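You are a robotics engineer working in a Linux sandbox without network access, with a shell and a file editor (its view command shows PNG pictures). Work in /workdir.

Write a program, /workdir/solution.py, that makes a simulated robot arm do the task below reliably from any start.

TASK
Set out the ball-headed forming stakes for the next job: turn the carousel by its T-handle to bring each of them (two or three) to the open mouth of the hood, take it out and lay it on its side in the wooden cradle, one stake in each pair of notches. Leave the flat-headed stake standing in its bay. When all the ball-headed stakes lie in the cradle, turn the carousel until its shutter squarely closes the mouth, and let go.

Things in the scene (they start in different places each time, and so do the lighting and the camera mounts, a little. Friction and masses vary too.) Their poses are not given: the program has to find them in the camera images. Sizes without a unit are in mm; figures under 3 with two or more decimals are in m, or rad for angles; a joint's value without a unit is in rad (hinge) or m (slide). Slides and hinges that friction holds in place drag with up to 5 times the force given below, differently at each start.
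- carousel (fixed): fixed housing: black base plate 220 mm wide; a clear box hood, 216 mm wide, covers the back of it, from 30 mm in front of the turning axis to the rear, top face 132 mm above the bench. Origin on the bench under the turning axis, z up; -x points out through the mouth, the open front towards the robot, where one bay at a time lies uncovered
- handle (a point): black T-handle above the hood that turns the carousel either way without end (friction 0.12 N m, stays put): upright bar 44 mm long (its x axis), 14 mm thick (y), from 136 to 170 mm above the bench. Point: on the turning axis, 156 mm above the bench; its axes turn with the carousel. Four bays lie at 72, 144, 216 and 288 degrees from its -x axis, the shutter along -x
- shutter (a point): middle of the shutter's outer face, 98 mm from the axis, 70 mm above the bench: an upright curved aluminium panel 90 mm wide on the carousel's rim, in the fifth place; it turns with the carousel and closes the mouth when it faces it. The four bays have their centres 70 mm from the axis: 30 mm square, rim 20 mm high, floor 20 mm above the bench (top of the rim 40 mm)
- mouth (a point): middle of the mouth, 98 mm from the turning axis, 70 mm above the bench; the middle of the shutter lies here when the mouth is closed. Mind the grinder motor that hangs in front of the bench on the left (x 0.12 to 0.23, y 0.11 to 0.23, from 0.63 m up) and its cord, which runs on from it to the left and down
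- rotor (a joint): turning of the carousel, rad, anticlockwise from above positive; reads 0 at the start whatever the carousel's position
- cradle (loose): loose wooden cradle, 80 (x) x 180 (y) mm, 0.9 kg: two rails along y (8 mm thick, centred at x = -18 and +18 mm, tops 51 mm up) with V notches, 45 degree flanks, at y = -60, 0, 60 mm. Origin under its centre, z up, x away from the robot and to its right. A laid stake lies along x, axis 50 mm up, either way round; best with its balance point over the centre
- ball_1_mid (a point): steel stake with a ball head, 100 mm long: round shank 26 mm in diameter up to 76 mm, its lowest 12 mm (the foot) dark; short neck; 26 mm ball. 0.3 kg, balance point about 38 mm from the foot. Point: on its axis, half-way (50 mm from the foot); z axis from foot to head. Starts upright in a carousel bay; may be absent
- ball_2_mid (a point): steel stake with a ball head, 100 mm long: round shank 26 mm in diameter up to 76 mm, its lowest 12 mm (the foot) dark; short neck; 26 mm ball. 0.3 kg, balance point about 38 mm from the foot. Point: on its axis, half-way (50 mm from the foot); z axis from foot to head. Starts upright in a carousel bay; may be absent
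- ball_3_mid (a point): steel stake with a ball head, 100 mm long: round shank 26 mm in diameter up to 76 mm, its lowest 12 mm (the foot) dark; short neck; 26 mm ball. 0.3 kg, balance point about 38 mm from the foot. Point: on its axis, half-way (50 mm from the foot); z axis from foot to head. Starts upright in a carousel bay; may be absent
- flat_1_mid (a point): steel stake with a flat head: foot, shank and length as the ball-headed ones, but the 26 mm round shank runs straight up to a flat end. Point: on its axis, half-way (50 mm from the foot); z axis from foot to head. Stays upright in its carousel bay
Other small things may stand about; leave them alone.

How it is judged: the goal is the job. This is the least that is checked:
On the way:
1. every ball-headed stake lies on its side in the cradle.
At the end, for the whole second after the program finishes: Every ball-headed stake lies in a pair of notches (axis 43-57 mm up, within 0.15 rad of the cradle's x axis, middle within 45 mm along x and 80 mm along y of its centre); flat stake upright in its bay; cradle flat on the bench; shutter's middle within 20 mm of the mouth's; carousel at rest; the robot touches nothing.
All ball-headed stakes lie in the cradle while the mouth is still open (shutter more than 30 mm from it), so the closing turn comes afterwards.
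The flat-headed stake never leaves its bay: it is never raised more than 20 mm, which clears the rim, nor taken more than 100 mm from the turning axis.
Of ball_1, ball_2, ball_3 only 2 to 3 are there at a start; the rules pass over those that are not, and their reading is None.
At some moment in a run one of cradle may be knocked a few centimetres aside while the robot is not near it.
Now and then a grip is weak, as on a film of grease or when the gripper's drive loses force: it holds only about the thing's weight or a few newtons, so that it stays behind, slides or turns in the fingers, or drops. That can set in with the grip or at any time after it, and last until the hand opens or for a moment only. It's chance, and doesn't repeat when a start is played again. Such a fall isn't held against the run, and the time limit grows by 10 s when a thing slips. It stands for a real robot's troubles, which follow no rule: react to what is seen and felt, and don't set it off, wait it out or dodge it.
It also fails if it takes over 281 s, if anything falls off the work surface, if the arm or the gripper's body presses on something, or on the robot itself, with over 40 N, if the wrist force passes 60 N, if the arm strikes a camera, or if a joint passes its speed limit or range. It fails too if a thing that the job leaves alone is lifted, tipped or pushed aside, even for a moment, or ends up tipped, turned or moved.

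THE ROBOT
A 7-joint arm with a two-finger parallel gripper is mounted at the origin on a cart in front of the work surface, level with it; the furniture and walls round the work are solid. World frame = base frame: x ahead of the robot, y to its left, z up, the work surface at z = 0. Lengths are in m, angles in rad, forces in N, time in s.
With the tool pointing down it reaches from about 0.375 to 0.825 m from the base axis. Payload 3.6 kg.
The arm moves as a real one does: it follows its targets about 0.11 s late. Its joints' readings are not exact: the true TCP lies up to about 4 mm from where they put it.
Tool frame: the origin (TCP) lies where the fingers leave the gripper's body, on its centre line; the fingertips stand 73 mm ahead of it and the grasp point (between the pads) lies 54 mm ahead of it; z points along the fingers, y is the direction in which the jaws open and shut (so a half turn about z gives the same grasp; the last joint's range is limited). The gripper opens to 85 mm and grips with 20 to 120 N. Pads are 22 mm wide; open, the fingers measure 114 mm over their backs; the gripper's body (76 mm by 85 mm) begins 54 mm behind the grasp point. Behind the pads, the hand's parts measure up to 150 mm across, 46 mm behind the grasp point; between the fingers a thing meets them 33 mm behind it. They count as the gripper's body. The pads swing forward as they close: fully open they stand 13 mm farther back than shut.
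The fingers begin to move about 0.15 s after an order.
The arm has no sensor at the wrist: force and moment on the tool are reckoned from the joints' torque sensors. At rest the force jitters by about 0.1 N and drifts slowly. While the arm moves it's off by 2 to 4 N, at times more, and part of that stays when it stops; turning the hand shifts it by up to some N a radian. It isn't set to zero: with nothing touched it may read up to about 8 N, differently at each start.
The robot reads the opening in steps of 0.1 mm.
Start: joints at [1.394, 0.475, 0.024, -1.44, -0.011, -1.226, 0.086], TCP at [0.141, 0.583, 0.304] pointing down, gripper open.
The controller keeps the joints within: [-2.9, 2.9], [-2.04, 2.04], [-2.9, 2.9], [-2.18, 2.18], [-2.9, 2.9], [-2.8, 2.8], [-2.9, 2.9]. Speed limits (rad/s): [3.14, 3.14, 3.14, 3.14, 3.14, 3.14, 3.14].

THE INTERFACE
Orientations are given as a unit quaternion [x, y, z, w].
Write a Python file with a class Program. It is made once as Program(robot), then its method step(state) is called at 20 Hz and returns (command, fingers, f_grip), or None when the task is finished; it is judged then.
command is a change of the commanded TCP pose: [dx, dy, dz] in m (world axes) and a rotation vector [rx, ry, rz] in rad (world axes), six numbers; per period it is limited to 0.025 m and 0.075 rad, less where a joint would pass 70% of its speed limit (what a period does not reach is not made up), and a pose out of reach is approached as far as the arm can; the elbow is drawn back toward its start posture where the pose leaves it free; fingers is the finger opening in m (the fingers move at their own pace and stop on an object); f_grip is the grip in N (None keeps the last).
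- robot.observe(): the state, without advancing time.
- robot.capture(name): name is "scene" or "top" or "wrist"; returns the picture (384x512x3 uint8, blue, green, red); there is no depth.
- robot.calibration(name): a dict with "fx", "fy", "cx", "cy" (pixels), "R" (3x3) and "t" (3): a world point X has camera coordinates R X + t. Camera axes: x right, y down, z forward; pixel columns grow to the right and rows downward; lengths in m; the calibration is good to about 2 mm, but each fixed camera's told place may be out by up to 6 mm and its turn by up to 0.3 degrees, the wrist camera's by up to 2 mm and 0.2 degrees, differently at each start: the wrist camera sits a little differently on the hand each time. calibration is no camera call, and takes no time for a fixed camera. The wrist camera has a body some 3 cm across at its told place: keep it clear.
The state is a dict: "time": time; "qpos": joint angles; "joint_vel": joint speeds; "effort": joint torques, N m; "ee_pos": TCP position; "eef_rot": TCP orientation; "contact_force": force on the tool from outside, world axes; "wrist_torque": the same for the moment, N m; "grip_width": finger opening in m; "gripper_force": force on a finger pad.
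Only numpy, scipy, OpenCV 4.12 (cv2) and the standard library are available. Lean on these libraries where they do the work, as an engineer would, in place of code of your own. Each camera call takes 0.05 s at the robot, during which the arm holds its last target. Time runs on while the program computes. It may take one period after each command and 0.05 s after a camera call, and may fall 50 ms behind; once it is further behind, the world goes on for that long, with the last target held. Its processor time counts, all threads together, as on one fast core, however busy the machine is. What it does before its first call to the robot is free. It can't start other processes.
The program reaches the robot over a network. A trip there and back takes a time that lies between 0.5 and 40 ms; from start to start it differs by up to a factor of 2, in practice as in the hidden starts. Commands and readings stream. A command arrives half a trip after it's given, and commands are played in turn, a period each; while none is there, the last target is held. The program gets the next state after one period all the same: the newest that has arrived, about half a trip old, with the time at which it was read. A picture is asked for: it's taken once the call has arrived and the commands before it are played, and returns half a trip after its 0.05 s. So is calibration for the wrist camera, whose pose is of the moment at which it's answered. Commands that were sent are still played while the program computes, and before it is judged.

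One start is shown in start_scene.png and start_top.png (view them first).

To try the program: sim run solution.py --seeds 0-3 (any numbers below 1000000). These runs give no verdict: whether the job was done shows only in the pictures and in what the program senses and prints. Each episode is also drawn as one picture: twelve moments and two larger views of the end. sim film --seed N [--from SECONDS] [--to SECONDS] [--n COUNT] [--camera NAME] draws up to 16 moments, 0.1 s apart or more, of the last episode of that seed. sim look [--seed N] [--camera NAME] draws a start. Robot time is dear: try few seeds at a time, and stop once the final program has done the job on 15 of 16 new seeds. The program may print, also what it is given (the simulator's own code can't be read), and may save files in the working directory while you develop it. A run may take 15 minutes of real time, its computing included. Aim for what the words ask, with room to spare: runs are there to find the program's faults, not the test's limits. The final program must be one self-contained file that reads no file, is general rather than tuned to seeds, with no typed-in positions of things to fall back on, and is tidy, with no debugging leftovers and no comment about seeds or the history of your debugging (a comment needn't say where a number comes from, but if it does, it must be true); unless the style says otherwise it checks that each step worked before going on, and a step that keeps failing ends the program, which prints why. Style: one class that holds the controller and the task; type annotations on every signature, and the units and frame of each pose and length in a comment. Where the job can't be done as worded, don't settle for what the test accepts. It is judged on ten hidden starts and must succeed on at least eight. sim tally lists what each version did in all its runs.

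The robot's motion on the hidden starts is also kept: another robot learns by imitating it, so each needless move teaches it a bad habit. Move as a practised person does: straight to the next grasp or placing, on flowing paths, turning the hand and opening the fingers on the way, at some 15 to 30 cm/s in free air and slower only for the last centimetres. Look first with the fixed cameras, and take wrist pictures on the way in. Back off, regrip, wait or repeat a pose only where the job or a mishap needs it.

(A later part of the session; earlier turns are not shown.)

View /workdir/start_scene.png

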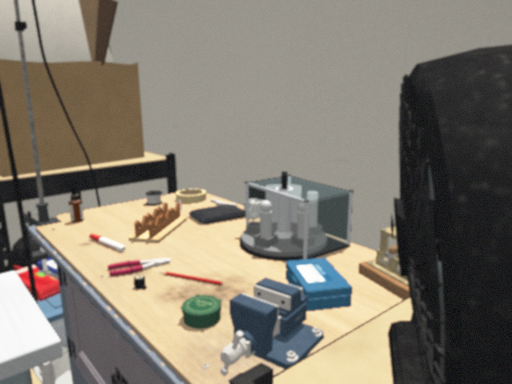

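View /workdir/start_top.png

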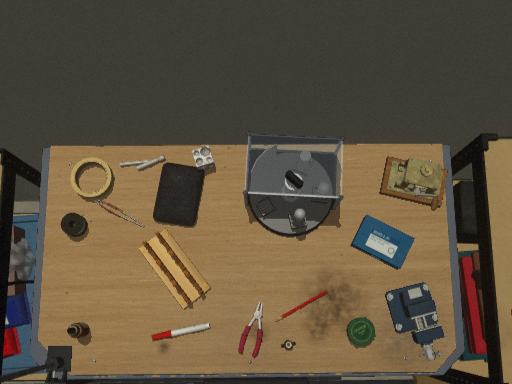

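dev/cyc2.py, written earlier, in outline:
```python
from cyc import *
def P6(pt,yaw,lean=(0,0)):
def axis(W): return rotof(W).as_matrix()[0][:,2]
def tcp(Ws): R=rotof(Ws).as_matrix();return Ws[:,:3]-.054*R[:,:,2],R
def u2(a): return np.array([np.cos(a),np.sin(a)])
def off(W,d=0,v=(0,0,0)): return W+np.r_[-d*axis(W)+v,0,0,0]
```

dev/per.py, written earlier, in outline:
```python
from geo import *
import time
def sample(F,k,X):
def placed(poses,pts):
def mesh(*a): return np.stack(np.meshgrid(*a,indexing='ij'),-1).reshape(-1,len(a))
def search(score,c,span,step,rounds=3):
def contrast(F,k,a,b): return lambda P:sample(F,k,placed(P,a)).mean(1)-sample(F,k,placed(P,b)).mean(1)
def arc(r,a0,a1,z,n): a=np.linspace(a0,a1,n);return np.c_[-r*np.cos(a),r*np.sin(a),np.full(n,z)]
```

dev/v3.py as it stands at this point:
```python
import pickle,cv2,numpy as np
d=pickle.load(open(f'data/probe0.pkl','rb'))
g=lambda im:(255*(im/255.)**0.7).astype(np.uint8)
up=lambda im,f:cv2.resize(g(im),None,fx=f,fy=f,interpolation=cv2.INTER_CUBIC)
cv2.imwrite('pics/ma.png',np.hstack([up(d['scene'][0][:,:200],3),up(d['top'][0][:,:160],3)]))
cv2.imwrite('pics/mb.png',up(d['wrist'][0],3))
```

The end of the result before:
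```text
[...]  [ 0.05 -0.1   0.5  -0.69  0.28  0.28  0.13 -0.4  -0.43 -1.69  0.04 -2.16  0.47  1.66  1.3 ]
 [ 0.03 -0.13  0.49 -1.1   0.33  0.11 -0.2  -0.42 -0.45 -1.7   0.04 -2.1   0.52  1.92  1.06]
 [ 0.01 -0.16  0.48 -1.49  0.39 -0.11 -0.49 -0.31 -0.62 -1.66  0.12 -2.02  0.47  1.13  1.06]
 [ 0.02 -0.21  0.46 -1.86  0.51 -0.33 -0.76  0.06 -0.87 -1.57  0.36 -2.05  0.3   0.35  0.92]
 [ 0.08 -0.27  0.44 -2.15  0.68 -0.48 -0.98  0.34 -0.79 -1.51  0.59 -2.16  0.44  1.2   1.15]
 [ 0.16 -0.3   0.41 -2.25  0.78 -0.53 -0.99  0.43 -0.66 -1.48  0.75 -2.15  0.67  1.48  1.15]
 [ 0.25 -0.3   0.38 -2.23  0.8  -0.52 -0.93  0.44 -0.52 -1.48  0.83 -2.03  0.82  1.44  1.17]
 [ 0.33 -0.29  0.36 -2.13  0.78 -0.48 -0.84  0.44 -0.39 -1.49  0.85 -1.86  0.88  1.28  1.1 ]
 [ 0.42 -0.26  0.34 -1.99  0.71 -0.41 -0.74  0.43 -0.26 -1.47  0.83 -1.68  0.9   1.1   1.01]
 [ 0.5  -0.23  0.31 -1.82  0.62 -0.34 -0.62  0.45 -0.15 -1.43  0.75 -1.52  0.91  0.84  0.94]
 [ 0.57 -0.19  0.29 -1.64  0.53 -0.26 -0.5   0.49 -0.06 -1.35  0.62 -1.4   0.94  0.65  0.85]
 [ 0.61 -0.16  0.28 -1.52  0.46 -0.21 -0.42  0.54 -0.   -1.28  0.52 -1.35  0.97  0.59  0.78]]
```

```bash
cd /workdir; cat > dev/v16.py <<'E'
from cyc2 import *
np.set_printoptions(precision=3,linewidth=220)
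for ch in [dict(),dict(phi=.74),dict(l5=(-.1,-.85),m2=[-.04,-.08,.1]),dict(phi=.74,l5=(-.1,-.85),m2=[-.04,-.08,.1]),dict(phi=.74,l5=(-.2,-.85),m2=[-.04,-.06,.09],m1=[-.01,-.01,.06]),dict(phi=.7,l5=(-.2,-.85),m2=[-.04,-.05,.09],m1=[-.01,-.01,.06],l4=(0,-.4))]:
  pp={**p,**ch};res=[]
  for car,cr in [([.64,-.087,0],[.48,.2,-.75]),([.64,-.135,-.25],[.5,.15,-.95]),([.68,-.087,-.25],[.48,.15,-.85]),([.64,-.135,0],[.48,.15,-.85])]:
    car=np.array(car);cr=np.array(cr)
    q0=np.array([-0.21,0.72,0.45,-1.71,0.21,-1.15,-2.33]);W0=P6(np.r_[cr[:2]+rot(2,cr[2])[:2,:2]@[.04,-.06],.055],cr[2]+np.pi,(np.pi/2-TH)*u2(cr[2]));P,R=tcp(W0[None]);q0=settle(q0,P[0],R[0],20,0)[-1]
    for y0,turn,bay,notch in[(42,-128,4,0),(42,72,1,.06),(-90,-56,4,0)][:2]:
        out,q,W=cycle(car,cr,np.radians(y0),np.radians(turn),bay,notch,q0,W0,pp)
        for o in out[2:]: res.append(np.r_[o[2],o[4],o[5],o[6].min(),-o[7],-o[1]])
  print(ch);print(np.min(res,0))
E
python3 dev/v16.py
```

```text
{}
[ 0.015  0.006  0.009  0.023  0.01   0.026  0.008  0.101 -2.954 -4.85 ]
{'phi': 0.74}
[ 0.015  0.006  0.009  0.018  0.009  0.022  0.008  0.154 -2.532 -4.8  ]
{'l5': (-0.1, -0.85), 'm2': [-0.04, -0.08, 0.1]}
[ 0.015  0.006  0.009  0.023  0.01   0.026  0.008  0.103 -2.829 -4.85 ]
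{'phi': 0.74, 'l5': (-0.1, -0.85), 'm2': [-0.04, -0.08, 0.1]}
[ 0.015  0.006  0.009  0.018  0.008  0.022  0.008  0.155 -2.567 -4.8  ]
{'phi': 0.74, 'l5': (-0.2, -0.85), 'm2': [-0.04, -0.06, 0.09], 'm1': [-0.01, -0.01, 0.06]}
[ 0.015  0.006  0.009  0.018  0.008  0.022  0.01   0.154 -2.465 -4.8  ]
{'phi': 0.7, 'l5': (-0.2, -0.85), 'm2': [-0.04, -0.05, 0.09], 'm1': [-0.01, -0.01, 0.06], 'l4': (0, -0.4)}
[ 0.015  0.006  0.009  0.021  0.009  0.024  0.01   0.128 -2.562 -4.8  ]
```

```bash
cd /workdir; cat > dev/v17.py <<'E'
from per import *
log,pics=load('look0');ims=[]
for j in (2,6,1):
    im,k=pics[j]['wrist'];L=np.log(im.astype(np.float32)+6);G=L.mean(2)
    if j==2:
        a=mesh(np.linspace(-.019,.019,9),[-.004,.004],[.167]);b=np.vstack([mesh(np.linspace(-.019,.019,9),[-.010,.010],[.17]),mesh([-.025,.025],[-.004,0,.004],[.17])])
        h=np.array([.647,-.12,1.35]);hood=-.118
    f=4;big=cv2.resize((255*(im/255.)**.7).astype(np.uint8),None,fx=f,fy=f,interpolation=cv2.INTER_CUBIC)
    def draw(pts,ang,col):
        for p in proj(k,placed(np.array([[h[0],h[1],ang]]),pts)[0]): cv2.circle(big,tuple(((p+.5)*f-.5).round().astype(int).tolist()),1,col,-1)
    draw(mesh(np.linspace(-.022,.022,9),[-.007,.007],[.136,.17]),h[2],(0,0,255));draw(mesh([-.03],np.linspace(-.108,.108,30),[.132]),hood,(0,255,0))
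    draw(arc(.11,-1.5,1.5,.0,40),hood,(0,255,0));draw(arc(.1,-1.5,1.5,.02,40),hood,(255,0,0));draw(arc(.098,-.477,.477,.12,20),h[2],(0,255,255));draw(arc(.098,-.477,.477,.02,20),h[2],(0,255,255))
    for b in range(1,5):
        draw(np.vstack([arc(.013,-3.14,3.14,z,14)+[-.07,0,0] for z in(.04,.096,.12)]+[mesh([-.085,-.055],[-.015,.015],[.04])]),h[2]+b*1.2566,(0,0,255))
    c=(proj(k,[h[0]-.02,h[1],.07])[0]*f).astype(int);big=cv2.copyMakeBorder(big,500,500,500,500,0)
    ims.append(big[c[1]+50:c[1]+950,c[0]:c[0]+1000])
cv2.imwrite('pics/ma.png',grid(ims[:2],2))
E
python3 dev/v17.py
```

View /workdir/pics/ma.png

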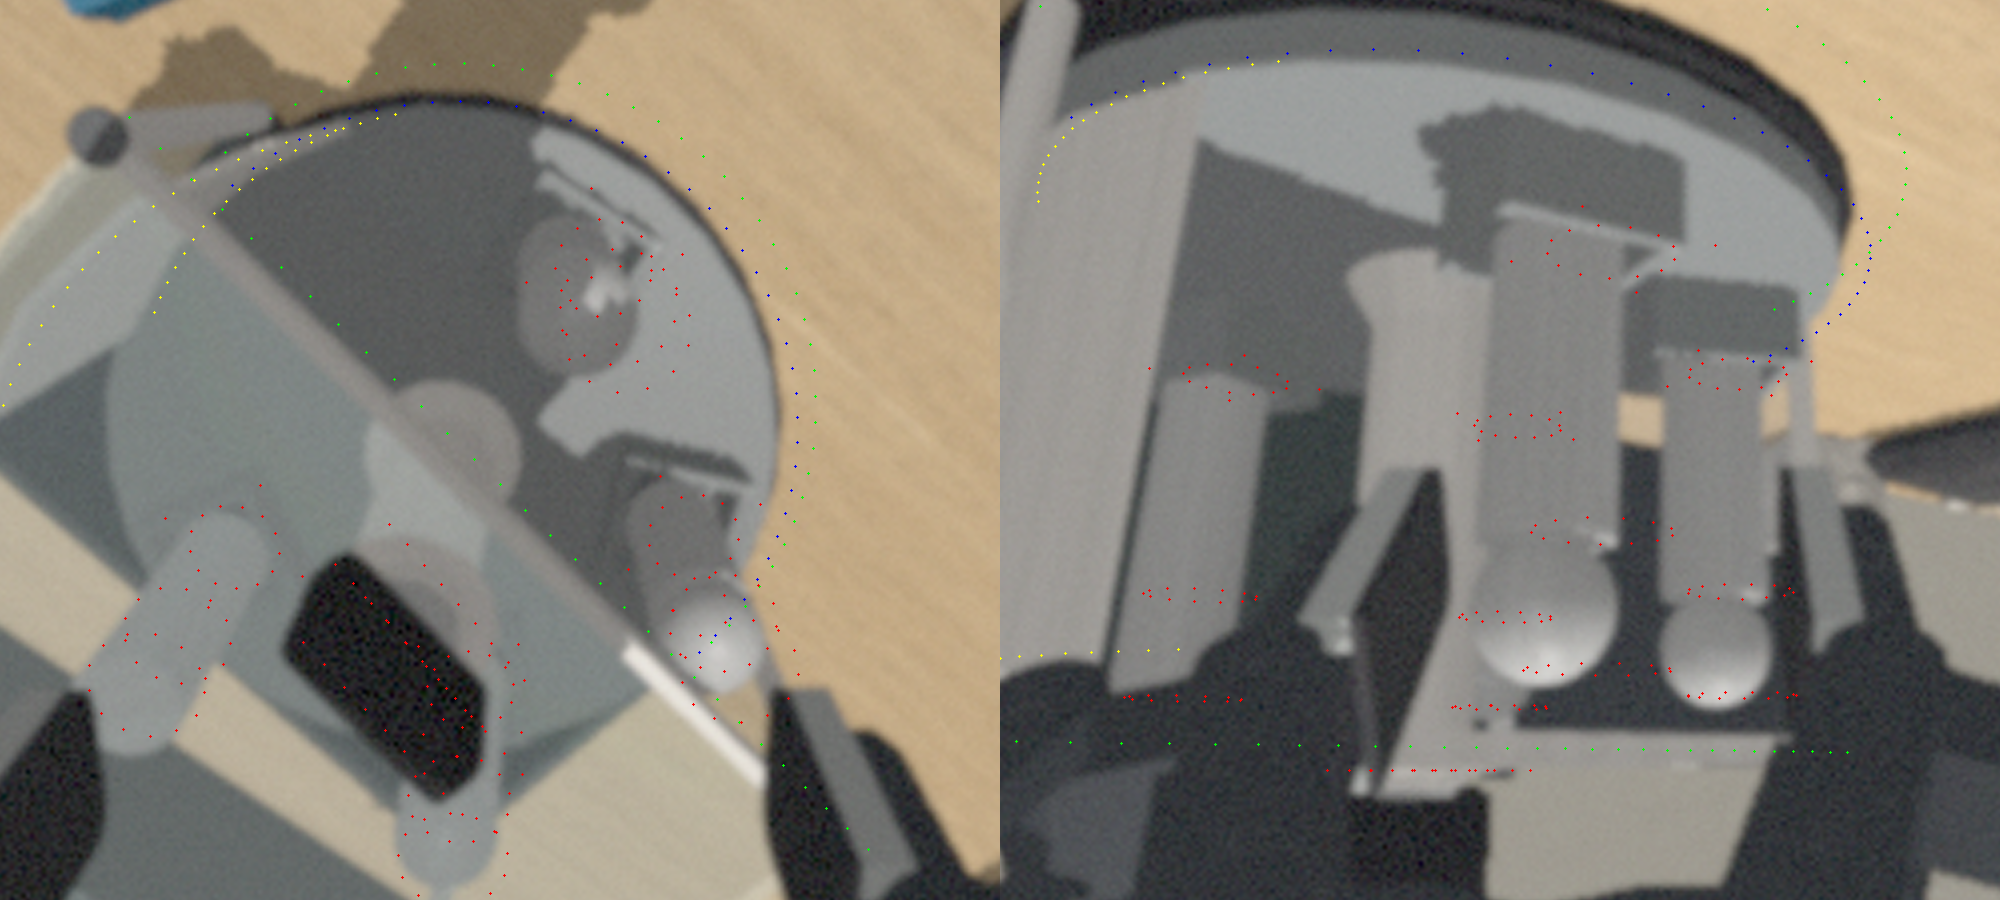

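```bash
cd /workdir; cat > dev/per2.py <<'E'
from per import *
def pix(k,X):
    C=X@k['R'].T+k['t'];return (C[...,:2]/C[...,2:]*[k['fx'],k['fy']]+[k['cx'],k['cy']]).astype(np.float32)
def view(im,k):
    f=im.astype(np.float32);G=cv2.GaussianBlur(f,(0,0),.8).mean(2);S=np.sqrt(G+4)
    gx,gy=cv2.Scharr(S,-1,1,0)/32,cv2.Scharr(S,-1,0,1)/32
    return dict(k,im=im,grad=np.dstack([gx,gy]),G=G)
def at(F,p): return cv2.remap(F,p,None,cv2.INTER_LINEAR)
def outline(v,pose,solid):
    p=pix(v,placed(pose[None],solid)[0]);i=cv2.convexHull(p,returnPoints=False).ravel();i=np.r_[i,i[0]]
    s=np.r_[0,np.cumsum(np.linalg.norm(np.diff(p[i],axis=0),axis=1))];n=int(np.clip(s[-1]/1.5,16,90));u=(np.arange(n)+.5)/n*s[-1]
    X=np.stack([np.interp(u,s,c) for c in solid[i].T],1);d=np.diff(p[i],axis=0)[np.searchsorted(s,u)-1];d/=np.linalg.norm(d,axis=1,keepdims=True)
    return X,np.c_[d[:,1],-d[:,0]],s[-1]/n
def ring(r,zs,n=24): return np.vstack([arc(r,0,2*np.pi*(1-1/n),z,n) for z in zs])
HANDLE=np.vstack([mesh([-.022,.022],[-.004,.004],[.138,.168]),mesh([-.019,.019],[-.007,.007],[.136,.17])])
BALL=np.vstack([ring(.013*np.cos(a)+1e-4,[.107+.013*np.sin(a)],20) for a in np.linspace(-1.5,1.5,11)])
def fit_handle(v,pose,span,step):
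    for it in range(2):
        X,n,_=outline(v,pose,HANDLE)
        pose,s=search(lambda P:np.tanh((at(v['grad'],pix(v,placed(P,X)))*n).sum(2)).mean(1),pose,span,step,2-it);span=step=np.array(step)/2*(np.array(span)>0)+1e-9
    return pose,s
def agree(v,P,X,n,eps=.05):
    g=at(v['grad'],pix(v,placed(P,X)));a=(g*n).sum(2)**2;m=(g*g).sum(2);return (2*a-m)/(m+eps**2)
def hidden(v,pose,X,occ):
    p=pix(v,placed(pose[None],X)[0]);m=np.zeros(v['G'].shape,np.uint8)
    for o in occ: cv2.fillConvexPoly(m,cv2.convexHull(pix(v,o)).round().astype(np.int32),1)
    return cv2.remap(m,p,None,cv2.INTER_NEAREST)>0
def bay_scores(v,pose,dbg=None,play=.003):
    out=[];cam=-v['R'].T@v['t'];W=lambda S,p=pose:placed(p[None],S)[0]
    solids=[W(HANDLE),W(ring(.016,[.02,.136]))]+[W(np.vstack([arc(.098,a,a+.32,z,2) for z in(.02,.12)])) for a in(-.48,-.16,.16)]
    for b in range(1,5):
        a=pose[2]+b*1.2566;c=np.r_[pose[:2]-.07*np.array([np.cos(a),np.sin(a)]),0];dist=np.linalg.norm(cam-[c[0],c[1],.1])
        occ=[o for o in solids if np.linalg.norm(cam-np.r_[o.mean(0)[:2],o[:,2].max()-.02])<dist]
        P=c+mesh(*[np.linspace(-play,play,5)]*2,[0]);res=[]
        for parts in([BALL,ring(.013,[.05,.096])],[ring(.013,[.05,.12])]):
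            tot=0;oc=list(occ)
            for S in parts:
                X,n,w=outline(v,c,S);m=~hidden(v,c,X,oc)&(X[:,2]>.06);oc.append(W(S,c))
                if m.any(): tot=tot+(agree(v,P,X[m],n[m])-.25).sum(1)*w
                if dbg is not None: dbg.append((len(parts),pix(v,W(X[m],c))))
            if len(parts)==1:
                X,n,w=outline(v,c,ring(.013,[.12]));m=~hidden(v,c,X,occ)&(X[:,:2]@(cam-c)[:2]>0)
                if m.any(): tot=tot+np.maximum(0,(agree(v,P,X[m],n[m])-.25).sum(1))*w
            res.append(np.max(tot))
        out.append(res)
    return np.array(out)
def shutter_score(v,pose):
    X=arc(.097,-.44,.44,.12,20);p=pix(v,placed(pose[None],X)[0]);d=np.gradient(p,axis=0);d/=np.linalg.norm(d,axis=1,keepdims=True)
    return agree(v,pose+mesh([-.002,0,.002],[-.002,0,.002],[0]),X,np.c_[d[:,1],-d[:,0]]).mean(1).max()
if __name__=='__main__':
  np.set_printoptions(precision=2);ims=[]
  for s in range(12):
    d=load(f'probe{s}');c,h,m,cr,sc=top(*d['top']);T=view(*d['top']);S=view(*d['scene']);t=time.time()
    h,s1=fit_handle(T,h,[.003,.003,.1],[.0015,.0015,.05])
    sh=[shutter_score(T,h+[0,0,a])+0*bay_scores(T,h+[0,0,a]).max(1).sum() for a in(0,np.pi)];bs=[bay_scores(T,h+[0,0,a]).max(1).sum() for a in(0,np.pi)]
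    h=h+[0,0,np.pi*np.argmax(sh)]
    X,n,_=outline(S,h,HANDLE);p=pix(S,placed(h[None],X))
    o,s2=search(lambda P:np.tanh((at(S['grad'],(p+P[:,None]).astype(np.float32))*n).sum(2)).mean(1),[0,0],[8,8],[1,1],2);S['cx']+=o[0];S['cy']+=o[1]
    a=bay_scores(T,h);dbg=[];b=bay_scores(S,h,dbg)
    print(s,np.array(sh),np.array(bs).round(),o,round(s1,2),round(s2,2),round(time.time()-t,2),'\n  top',a.round().tolist(),'scene',b.round().tolist())
    for v in(T,S):
        f=4;big=cv2.resize(v['im'],None,fx=f,fy=f,interpolation=cv2.INTER_CUBIC)
        for bb in range(5): cv2.putText(big,str(bb),tuple((pix(v,placed((h+[0,0,bb*1.2566])[None],np.array([[-.07,0,.12]])))[0,0]*f-[20,10]).astype(int).tolist()),0,.5,(0,0,255),1)
        c=(pix(v,np.r_[h[:2],.08])*f).astype(int);ims.append(big[c[1]-190:c[1]+170,c[0]-200:c[0]+200])
  cv2.imwrite('pics/ma.png',grid(ims[:12],4));cv2.imwrite('pics/mb.png',grid(ims[12:],4))
E
OMP_NUM_THREADS=1 python3 dev/per2.py
```

View /workdir/pics/ma.png

View /workdir/pics/mb.png

```text
Traceback (most recent call last):
  File "/workdir/dev/per2.py", line 55, in <module>
    sh=[shutter_score(T,h+[0,0,a])+0*bay_scores(T,h+[0,0,a]).max(1).sum() for a in(0,np.pi)];bs=[bay_scores(T,h+[0,0,a]).max(1).sum() for a in(0,np.pi)]
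                                     ~~~~~~~~~~^^^^^^^^^^^^^
  File "/workdir/dev/per2.py", line 38, in bay_scores
    X,n,w=outline(v,c,S);m=~hidden(v,c,X,oc)&(X[:,2]>.06);oc.append(W(S,c))
                            ~~~~~~^^^^^^^^^^
  File "/workdir/dev/per2.py", line 27, in hidden
    return cv2.remap(m,p,None,cv2.INTER_NEAREST)>0
           ~~~~~~~~~^^^^^^^^^^^^^^^^^^^^^^^^^^^^
cv2.error: OpenCV(4.12.0) /io/opencv/modules/imgproc/src/imgwarp.cpp:1821: error: (-215:Assertion failed) ((map1.type() == CV_32FC2 || map1.type() == CV_16SC2) && map2.empty()) || (map1.type() == CV_32FC1 && map2.type() == CV_32FC1) in function 'remap'
```

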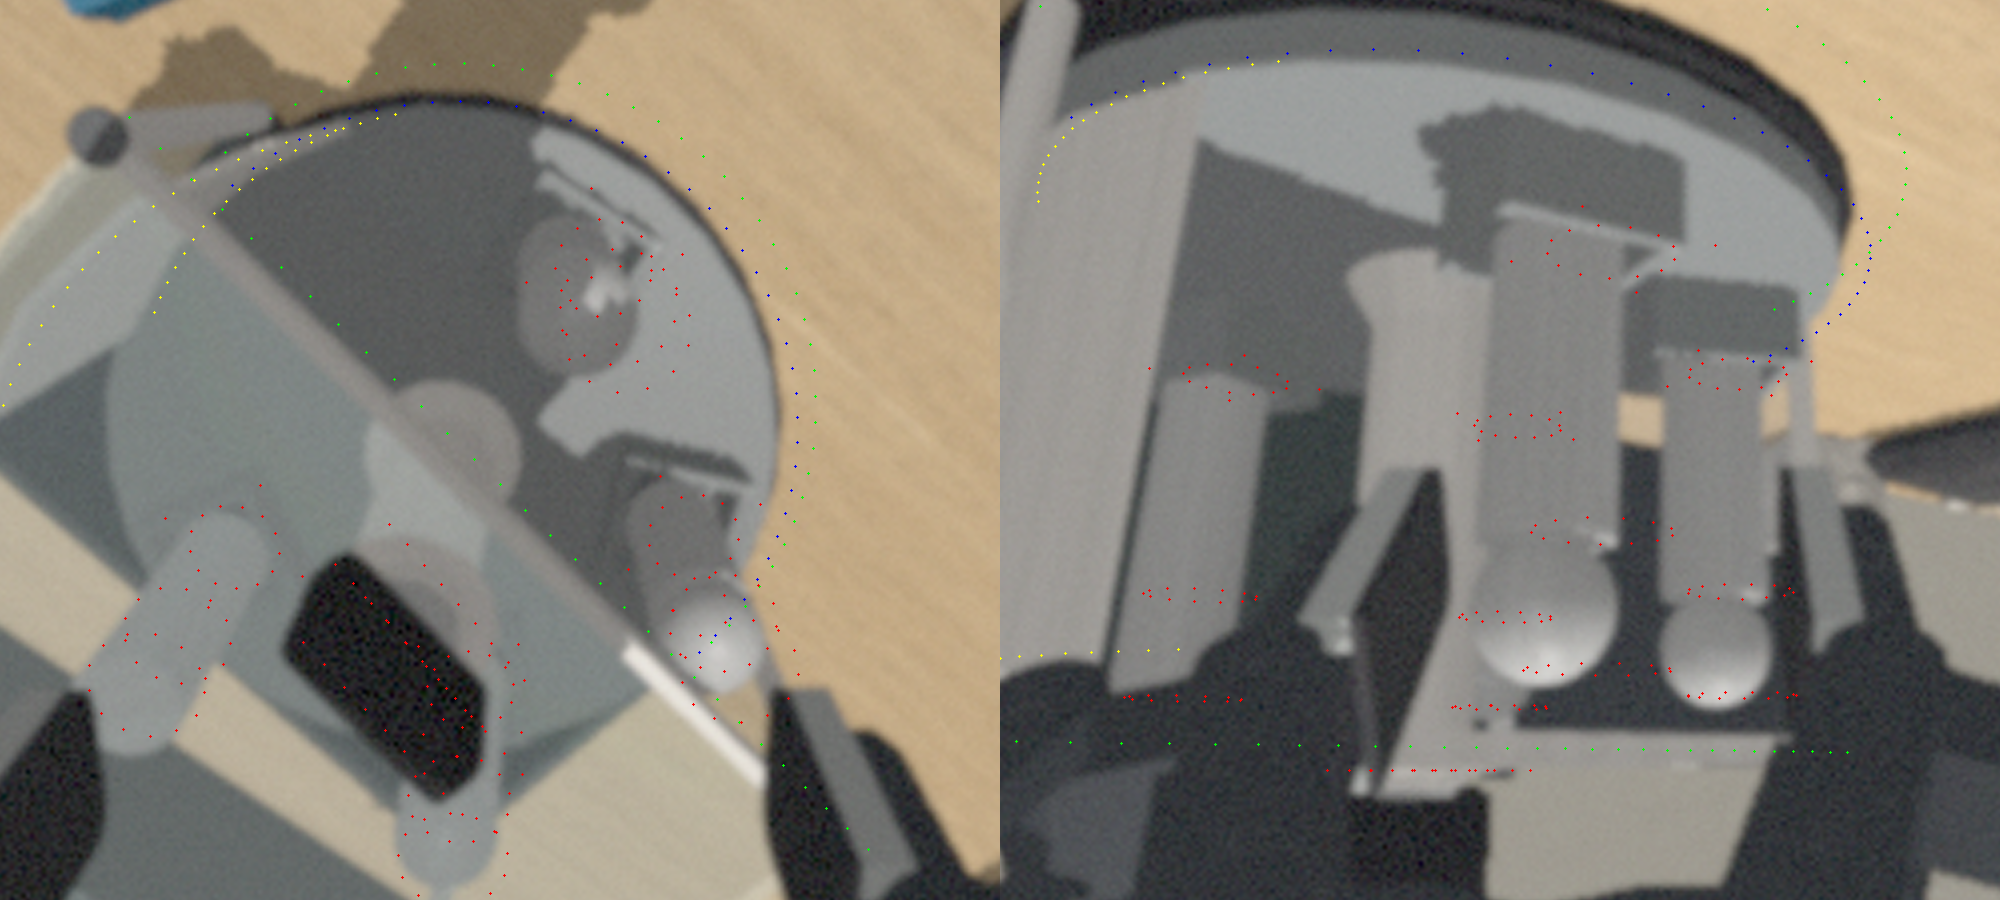

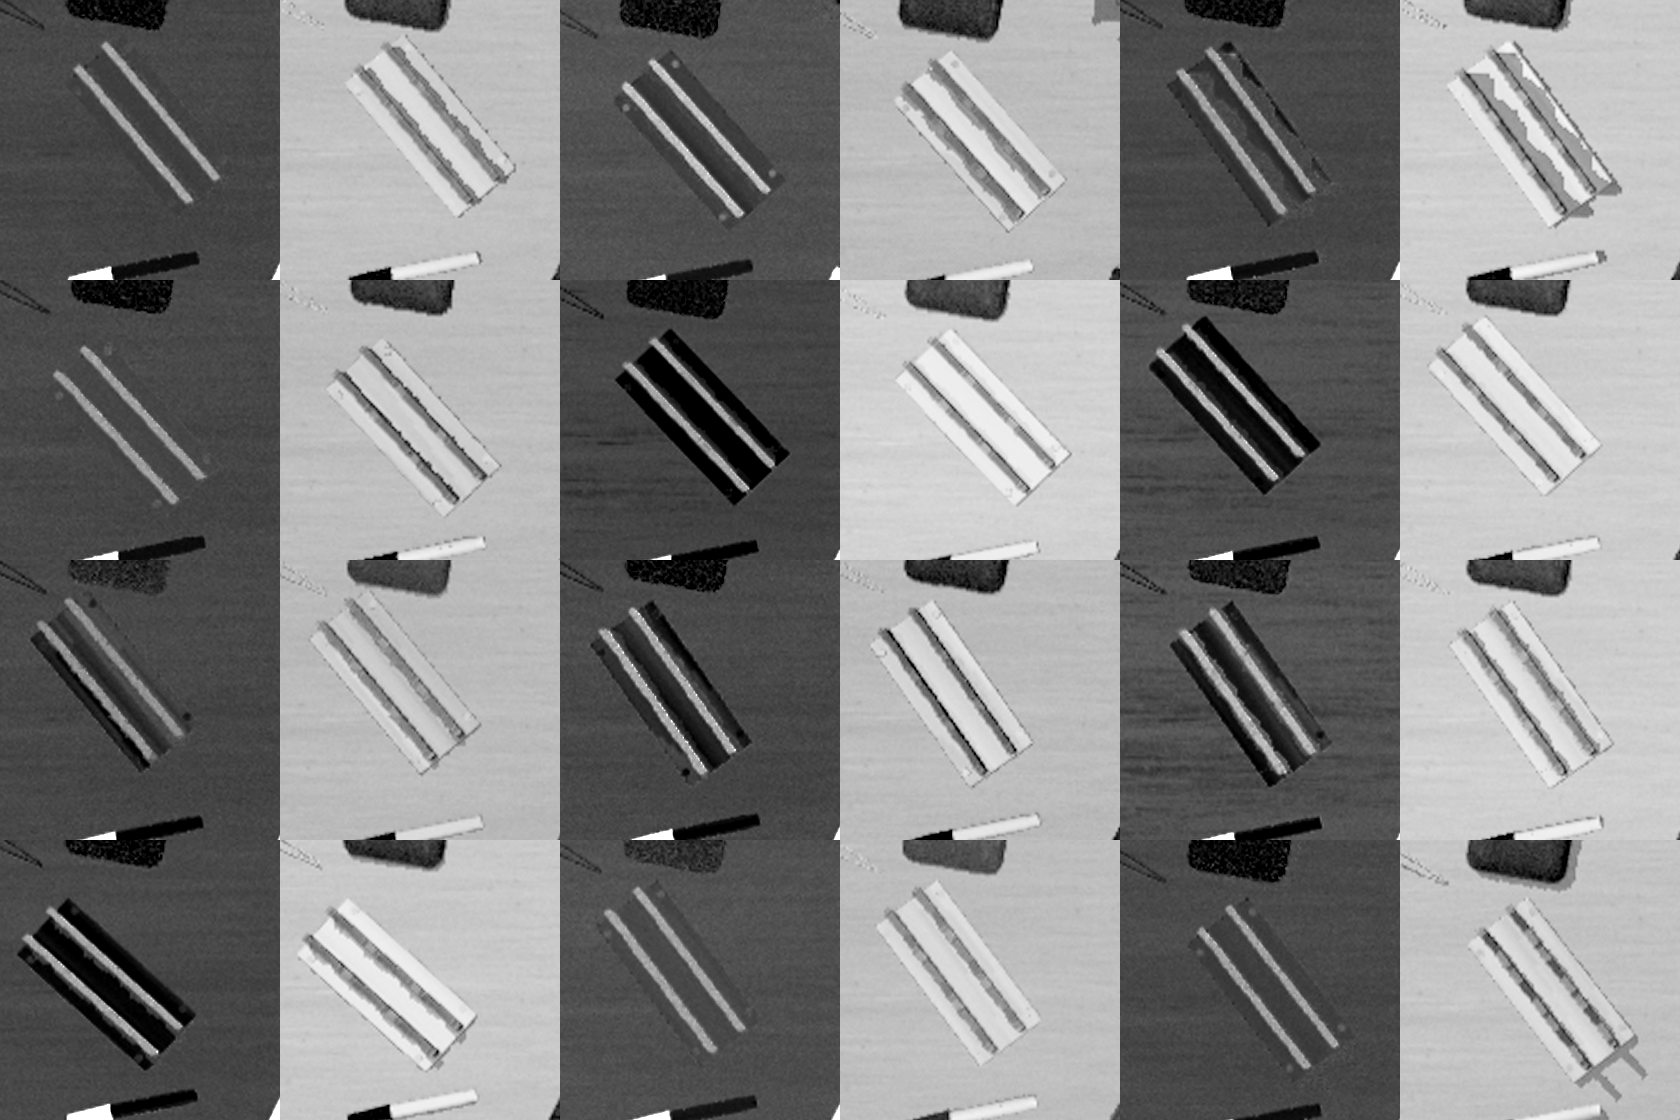

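```bash
cd /workdir; sed -i 's/return cv2.remap(m,p,None,cv2.INTER_NEAREST)>0/return cv2.remap(m,p[None],None,cv2.INTER_NEAREST)[0]>0/' dev/per2.py; OMP_NUM_THREADS=1 python3 dev/per2.py
```

```text
0 [0.65 0.36] [ 95. -13.] [ 0.25 -1.25] 0.93 0.79 0.04 
  top [[18.0, 24.0], [23.0, 27.0], [20.0, 21.0], [20.0, 24.0]] scene [[19.0, 21.0], [0.0, 0.0], [12.0, 17.0], [8.0, 7.0]]
1 [0.98 0.39] [ 93. -19.] [4.75 0.25] 0.96 0.84 0.04 
  top [[27.0, 30.0], [22.0, 21.0], [16.0, 12.0], [22.0, 24.0]] scene [[8.0, 35.0], [28.0, 31.0], [28.0, 24.0], [6.0, 14.0]]
2 [-0.03  0.8 ] [-3. 63.] [-3.5  0.5] 0.95 0.84 0.04 
  top [[21.0, 15.0], [4.0, 3.0], [20.0, 19.0], [17.0, 18.0]] scene [[11.0, 10.0], [-3.0, 5.0], [8.0, 4.0], [25.0, 39.0]]
3 [0.77 0.31] [ 66. -11.] [-2.75  1.  ] 0.91 0.81 0.04 
  top [[23.0, 26.0], [22.0, 20.0], [16.0, 17.0], [-1.0, 0.0]] scene [[16.0, 32.0], [6.0, 6.0], [4.0, 11.0], [10.0, 30.0]]
4 [0.52 0.95] [-19.  55.] [1.25 0.  ] 0.92 0.79 0.04 
  top [[27.0, 29.0], [14.0, 14.0], [19.0, 20.0], [-9.0, -12.0]] scene [[4.0, 39.0], [13.0, 11.0], [35.0, 38.0], [-13.0, -22.0]]
5 [0.83 0.35] [ 65. -18.] [1. 0.] 0.91 0.8 0.04 
  top [[13.0, 13.0], [20.0, 25.0], [16.0, 8.0], [11.0, 6.0]] scene [[34.0, 26.0], [12.0, 36.0], [39.0, 37.0], [3.0, 2.0]]
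6 [0.02 0.9 ] [-40. 100.] [-1.5 -2. ] 0.91 0.76 0.04 
  top [[19.0, 23.0], [24.0, 29.0], [28.0, 30.0], [20.0, 19.0]] scene [[-2.0, 2.0], [5.0, 26.0], [34.0, 33.0], [8.0, 16.0]]
7 [0.91 0.32] [ 71. -17.] [-0.5  1. ] 0.89 0.78 0.04 
  top [[-7.0, 2.0], [27.0, 30.0], [14.0, 10.0], [23.0, 25.0]] scene [[-20.0, -24.0], [7.0, 19.0], [34.0, 27.0], [0.0, 0.0]]
8 [0.12 0.73] [-36.  55.] [ 0.25 -0.75] 0.96 0.74 0.04 
  top [[21.0, 25.0], [-9.0, -6.0], [16.0, 19.0], [15.0, 17.0]] scene [[0.0, 0.0], [-5.0, 8.0], [20.0, 21.0], [18.0, 30.0]]
9 [0.21 0.9 ] [-17.  93.] [-3.5  -1.25] 0.94 0.84 0.04 
  top [[13.0, 15.0], [19.0, 19.0], [26.0, 30.0], [25.0, 29.0]] scene [[20.0, 29.0], [9.0, 11.0], [35.0, 31.0], [30.0, 26.0]]
10 [0.01 0.7 ] [-6. 76.] [ 1.   -2.25] 0.93 0.79 0.05 
  top [[14.0, 12.0], [26.0, 28.0], [14.0, 14.0], [16.0, 19.0]] scene [[39.0, 32.0], [4.0, 13.0], [20.0, 24.0], [28.0, 25.0]]
11 [0.96 0.5 ] [58.  1.] [0.75 0.75] 0.95 0.81 0.04 
  top [[15.0, 20.0], [-11.0, -5.0], [17.0, 18.0], [20.0, 25.0]] scene [[19.0, 23.0], [-3.0, 2.0], [18.0, 31.0], [12.0, 18.0]]
```

View /workdir/pics/ma.png

View /workdir/pics/mb.png

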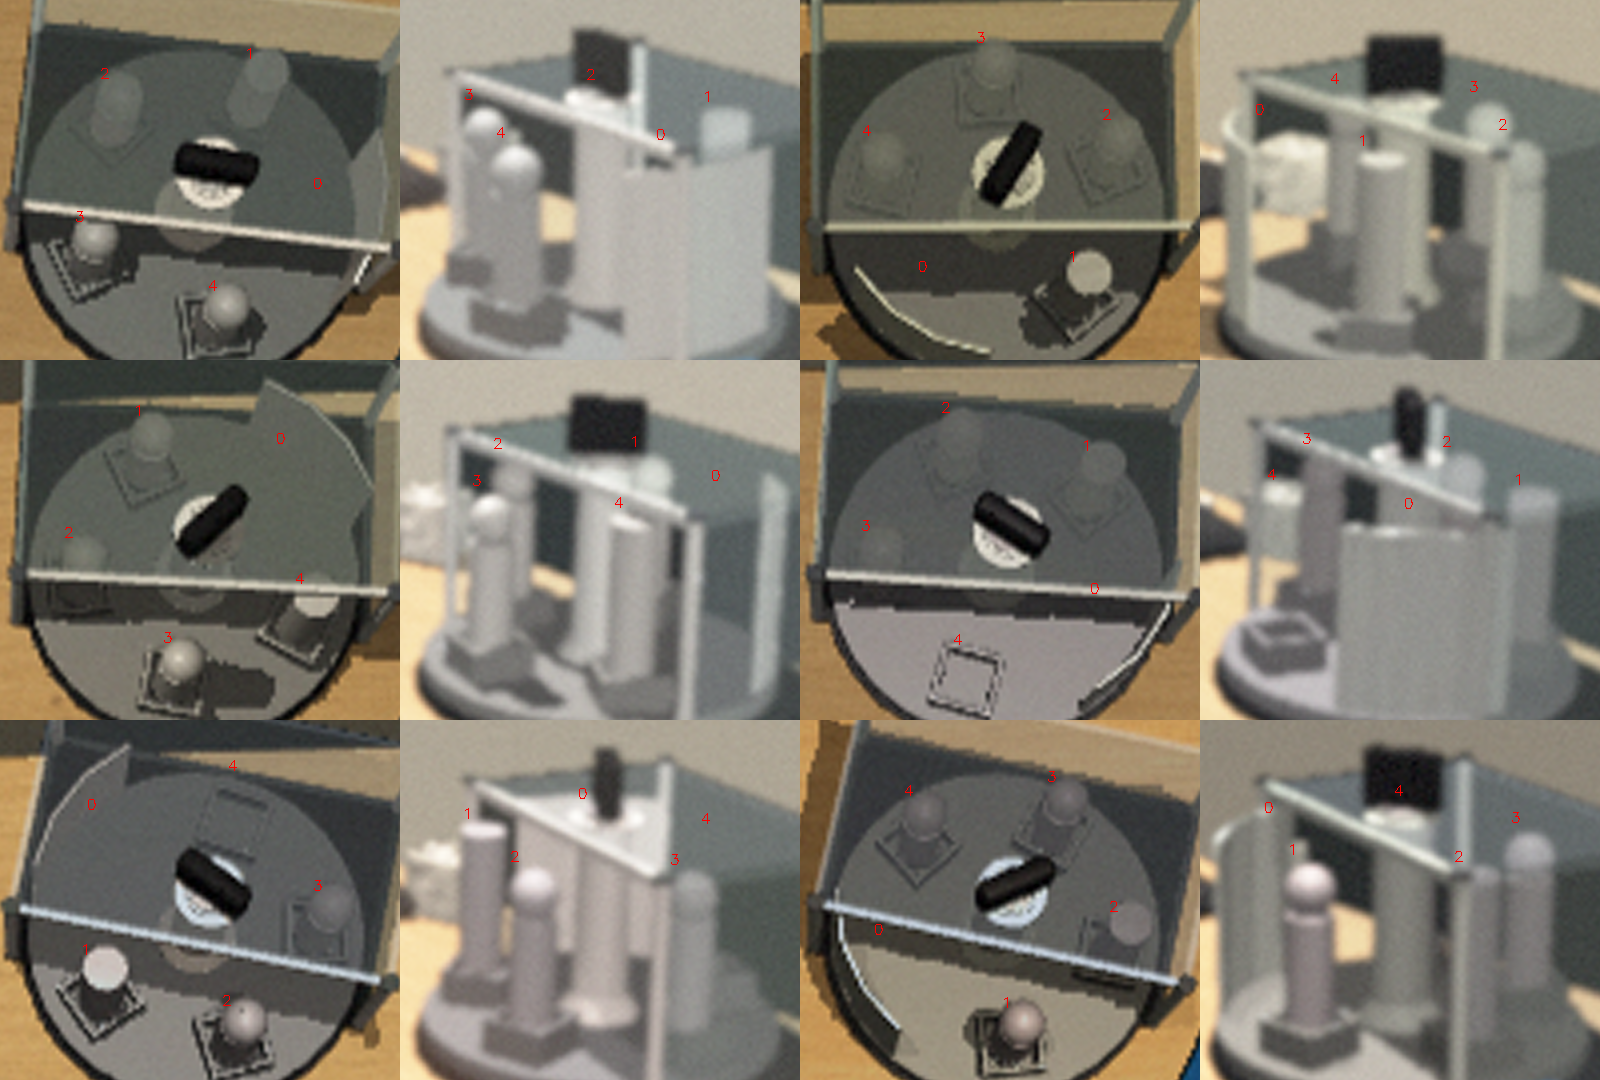

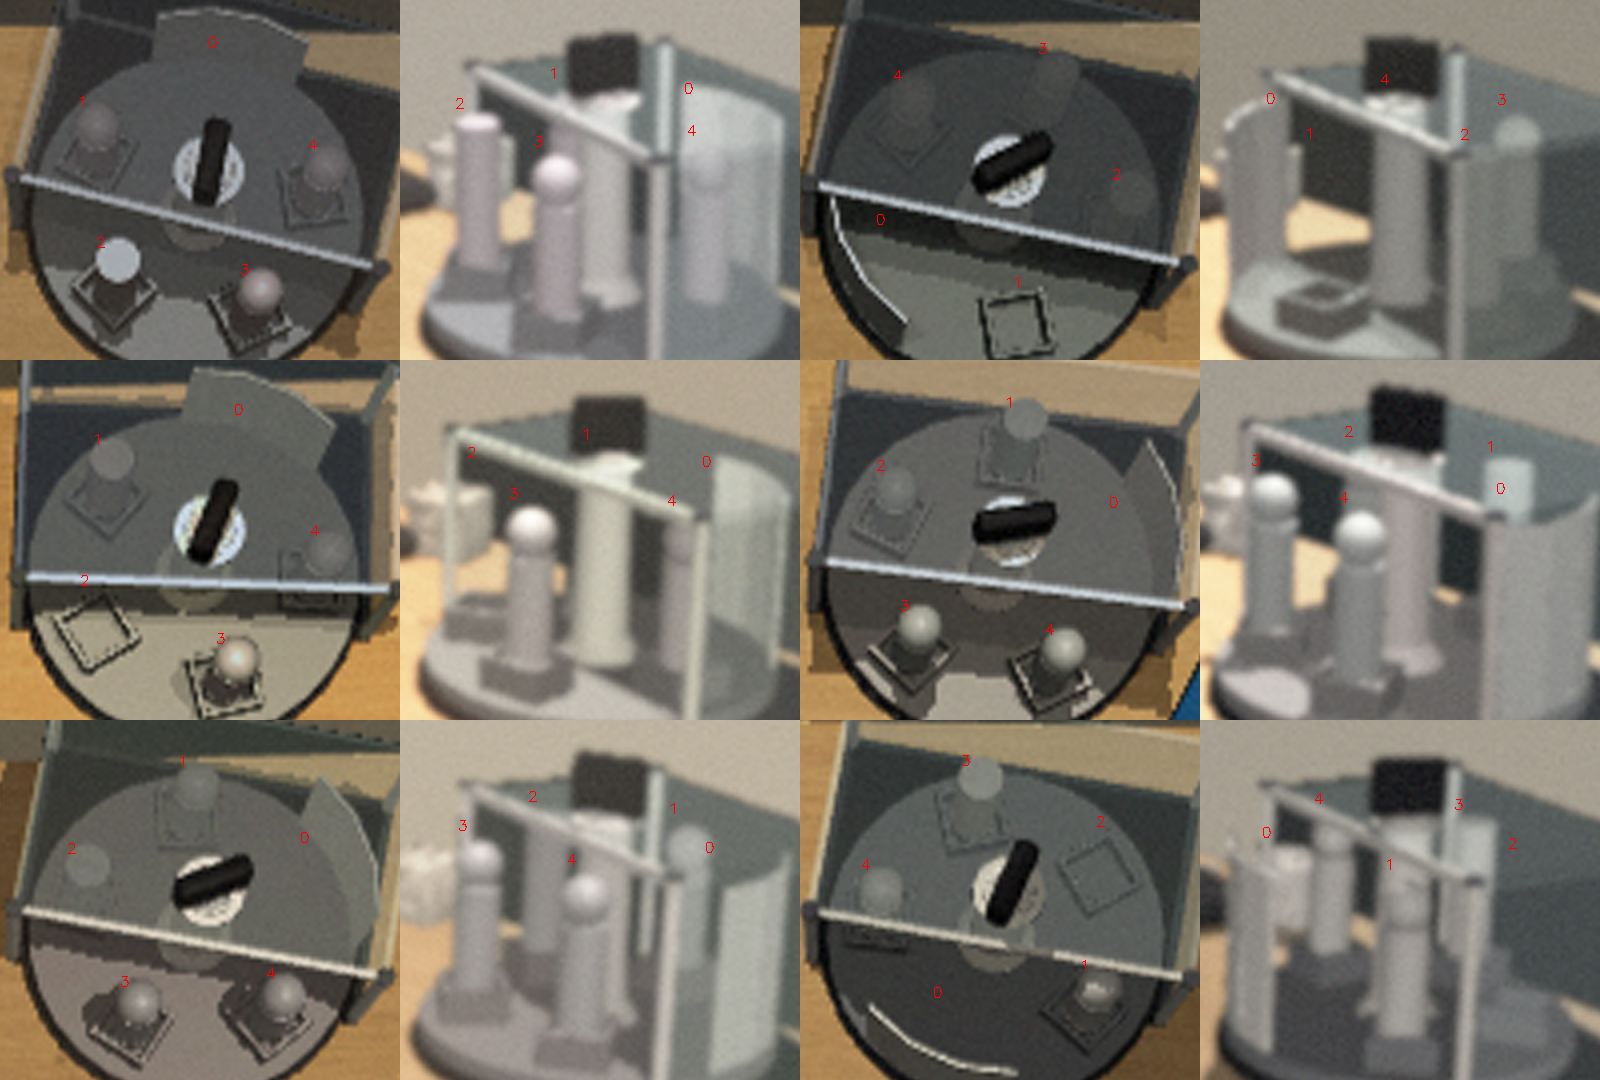

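```bash
cd /workdir; cat > dev/v18.py <<'E'
from per2 import *
log,pics=load('look0');ims=[]
cr=np.array([.498,.154,-.877])
ys=[-.09]+[y+d for y in(-.06,0,.06) for d in(-.0194,0,.0194)]+[.09];zs=[.051]+[.051,.0316,.051]*3+[.051]
for j in (1,2,6):
    im,k=pics[j]['wrist'];f=5;big=cv2.resize((255*(im/255.)**.7).astype(np.uint8),None,fx=f,fy=f,interpolation=cv2.INTER_CUBIC)
    for x in(-.022,.014):
        P=np.c_[np.full(13,x),ys+[.09,-.09],zs+[.008,.008]]
        cv2.polylines(big,[((pix(k,placed(cr[None],P)[0])+.5)*f).astype(np.int32)],True,(255,0,0),1)
    c=(pix(k,np.r_[cr[:2],.03])*f).astype(int);big=cv2.copyMakeBorder(big,500,500,500,500,0);ims.append(big[c[1]+100:c[1]+900,c[0]+200:c[0]+800])
cv2.imwrite('pics/ma.png',grid(ims,3))
E
python3 dev/v18.py
```

View /workdir/pics/ma.png

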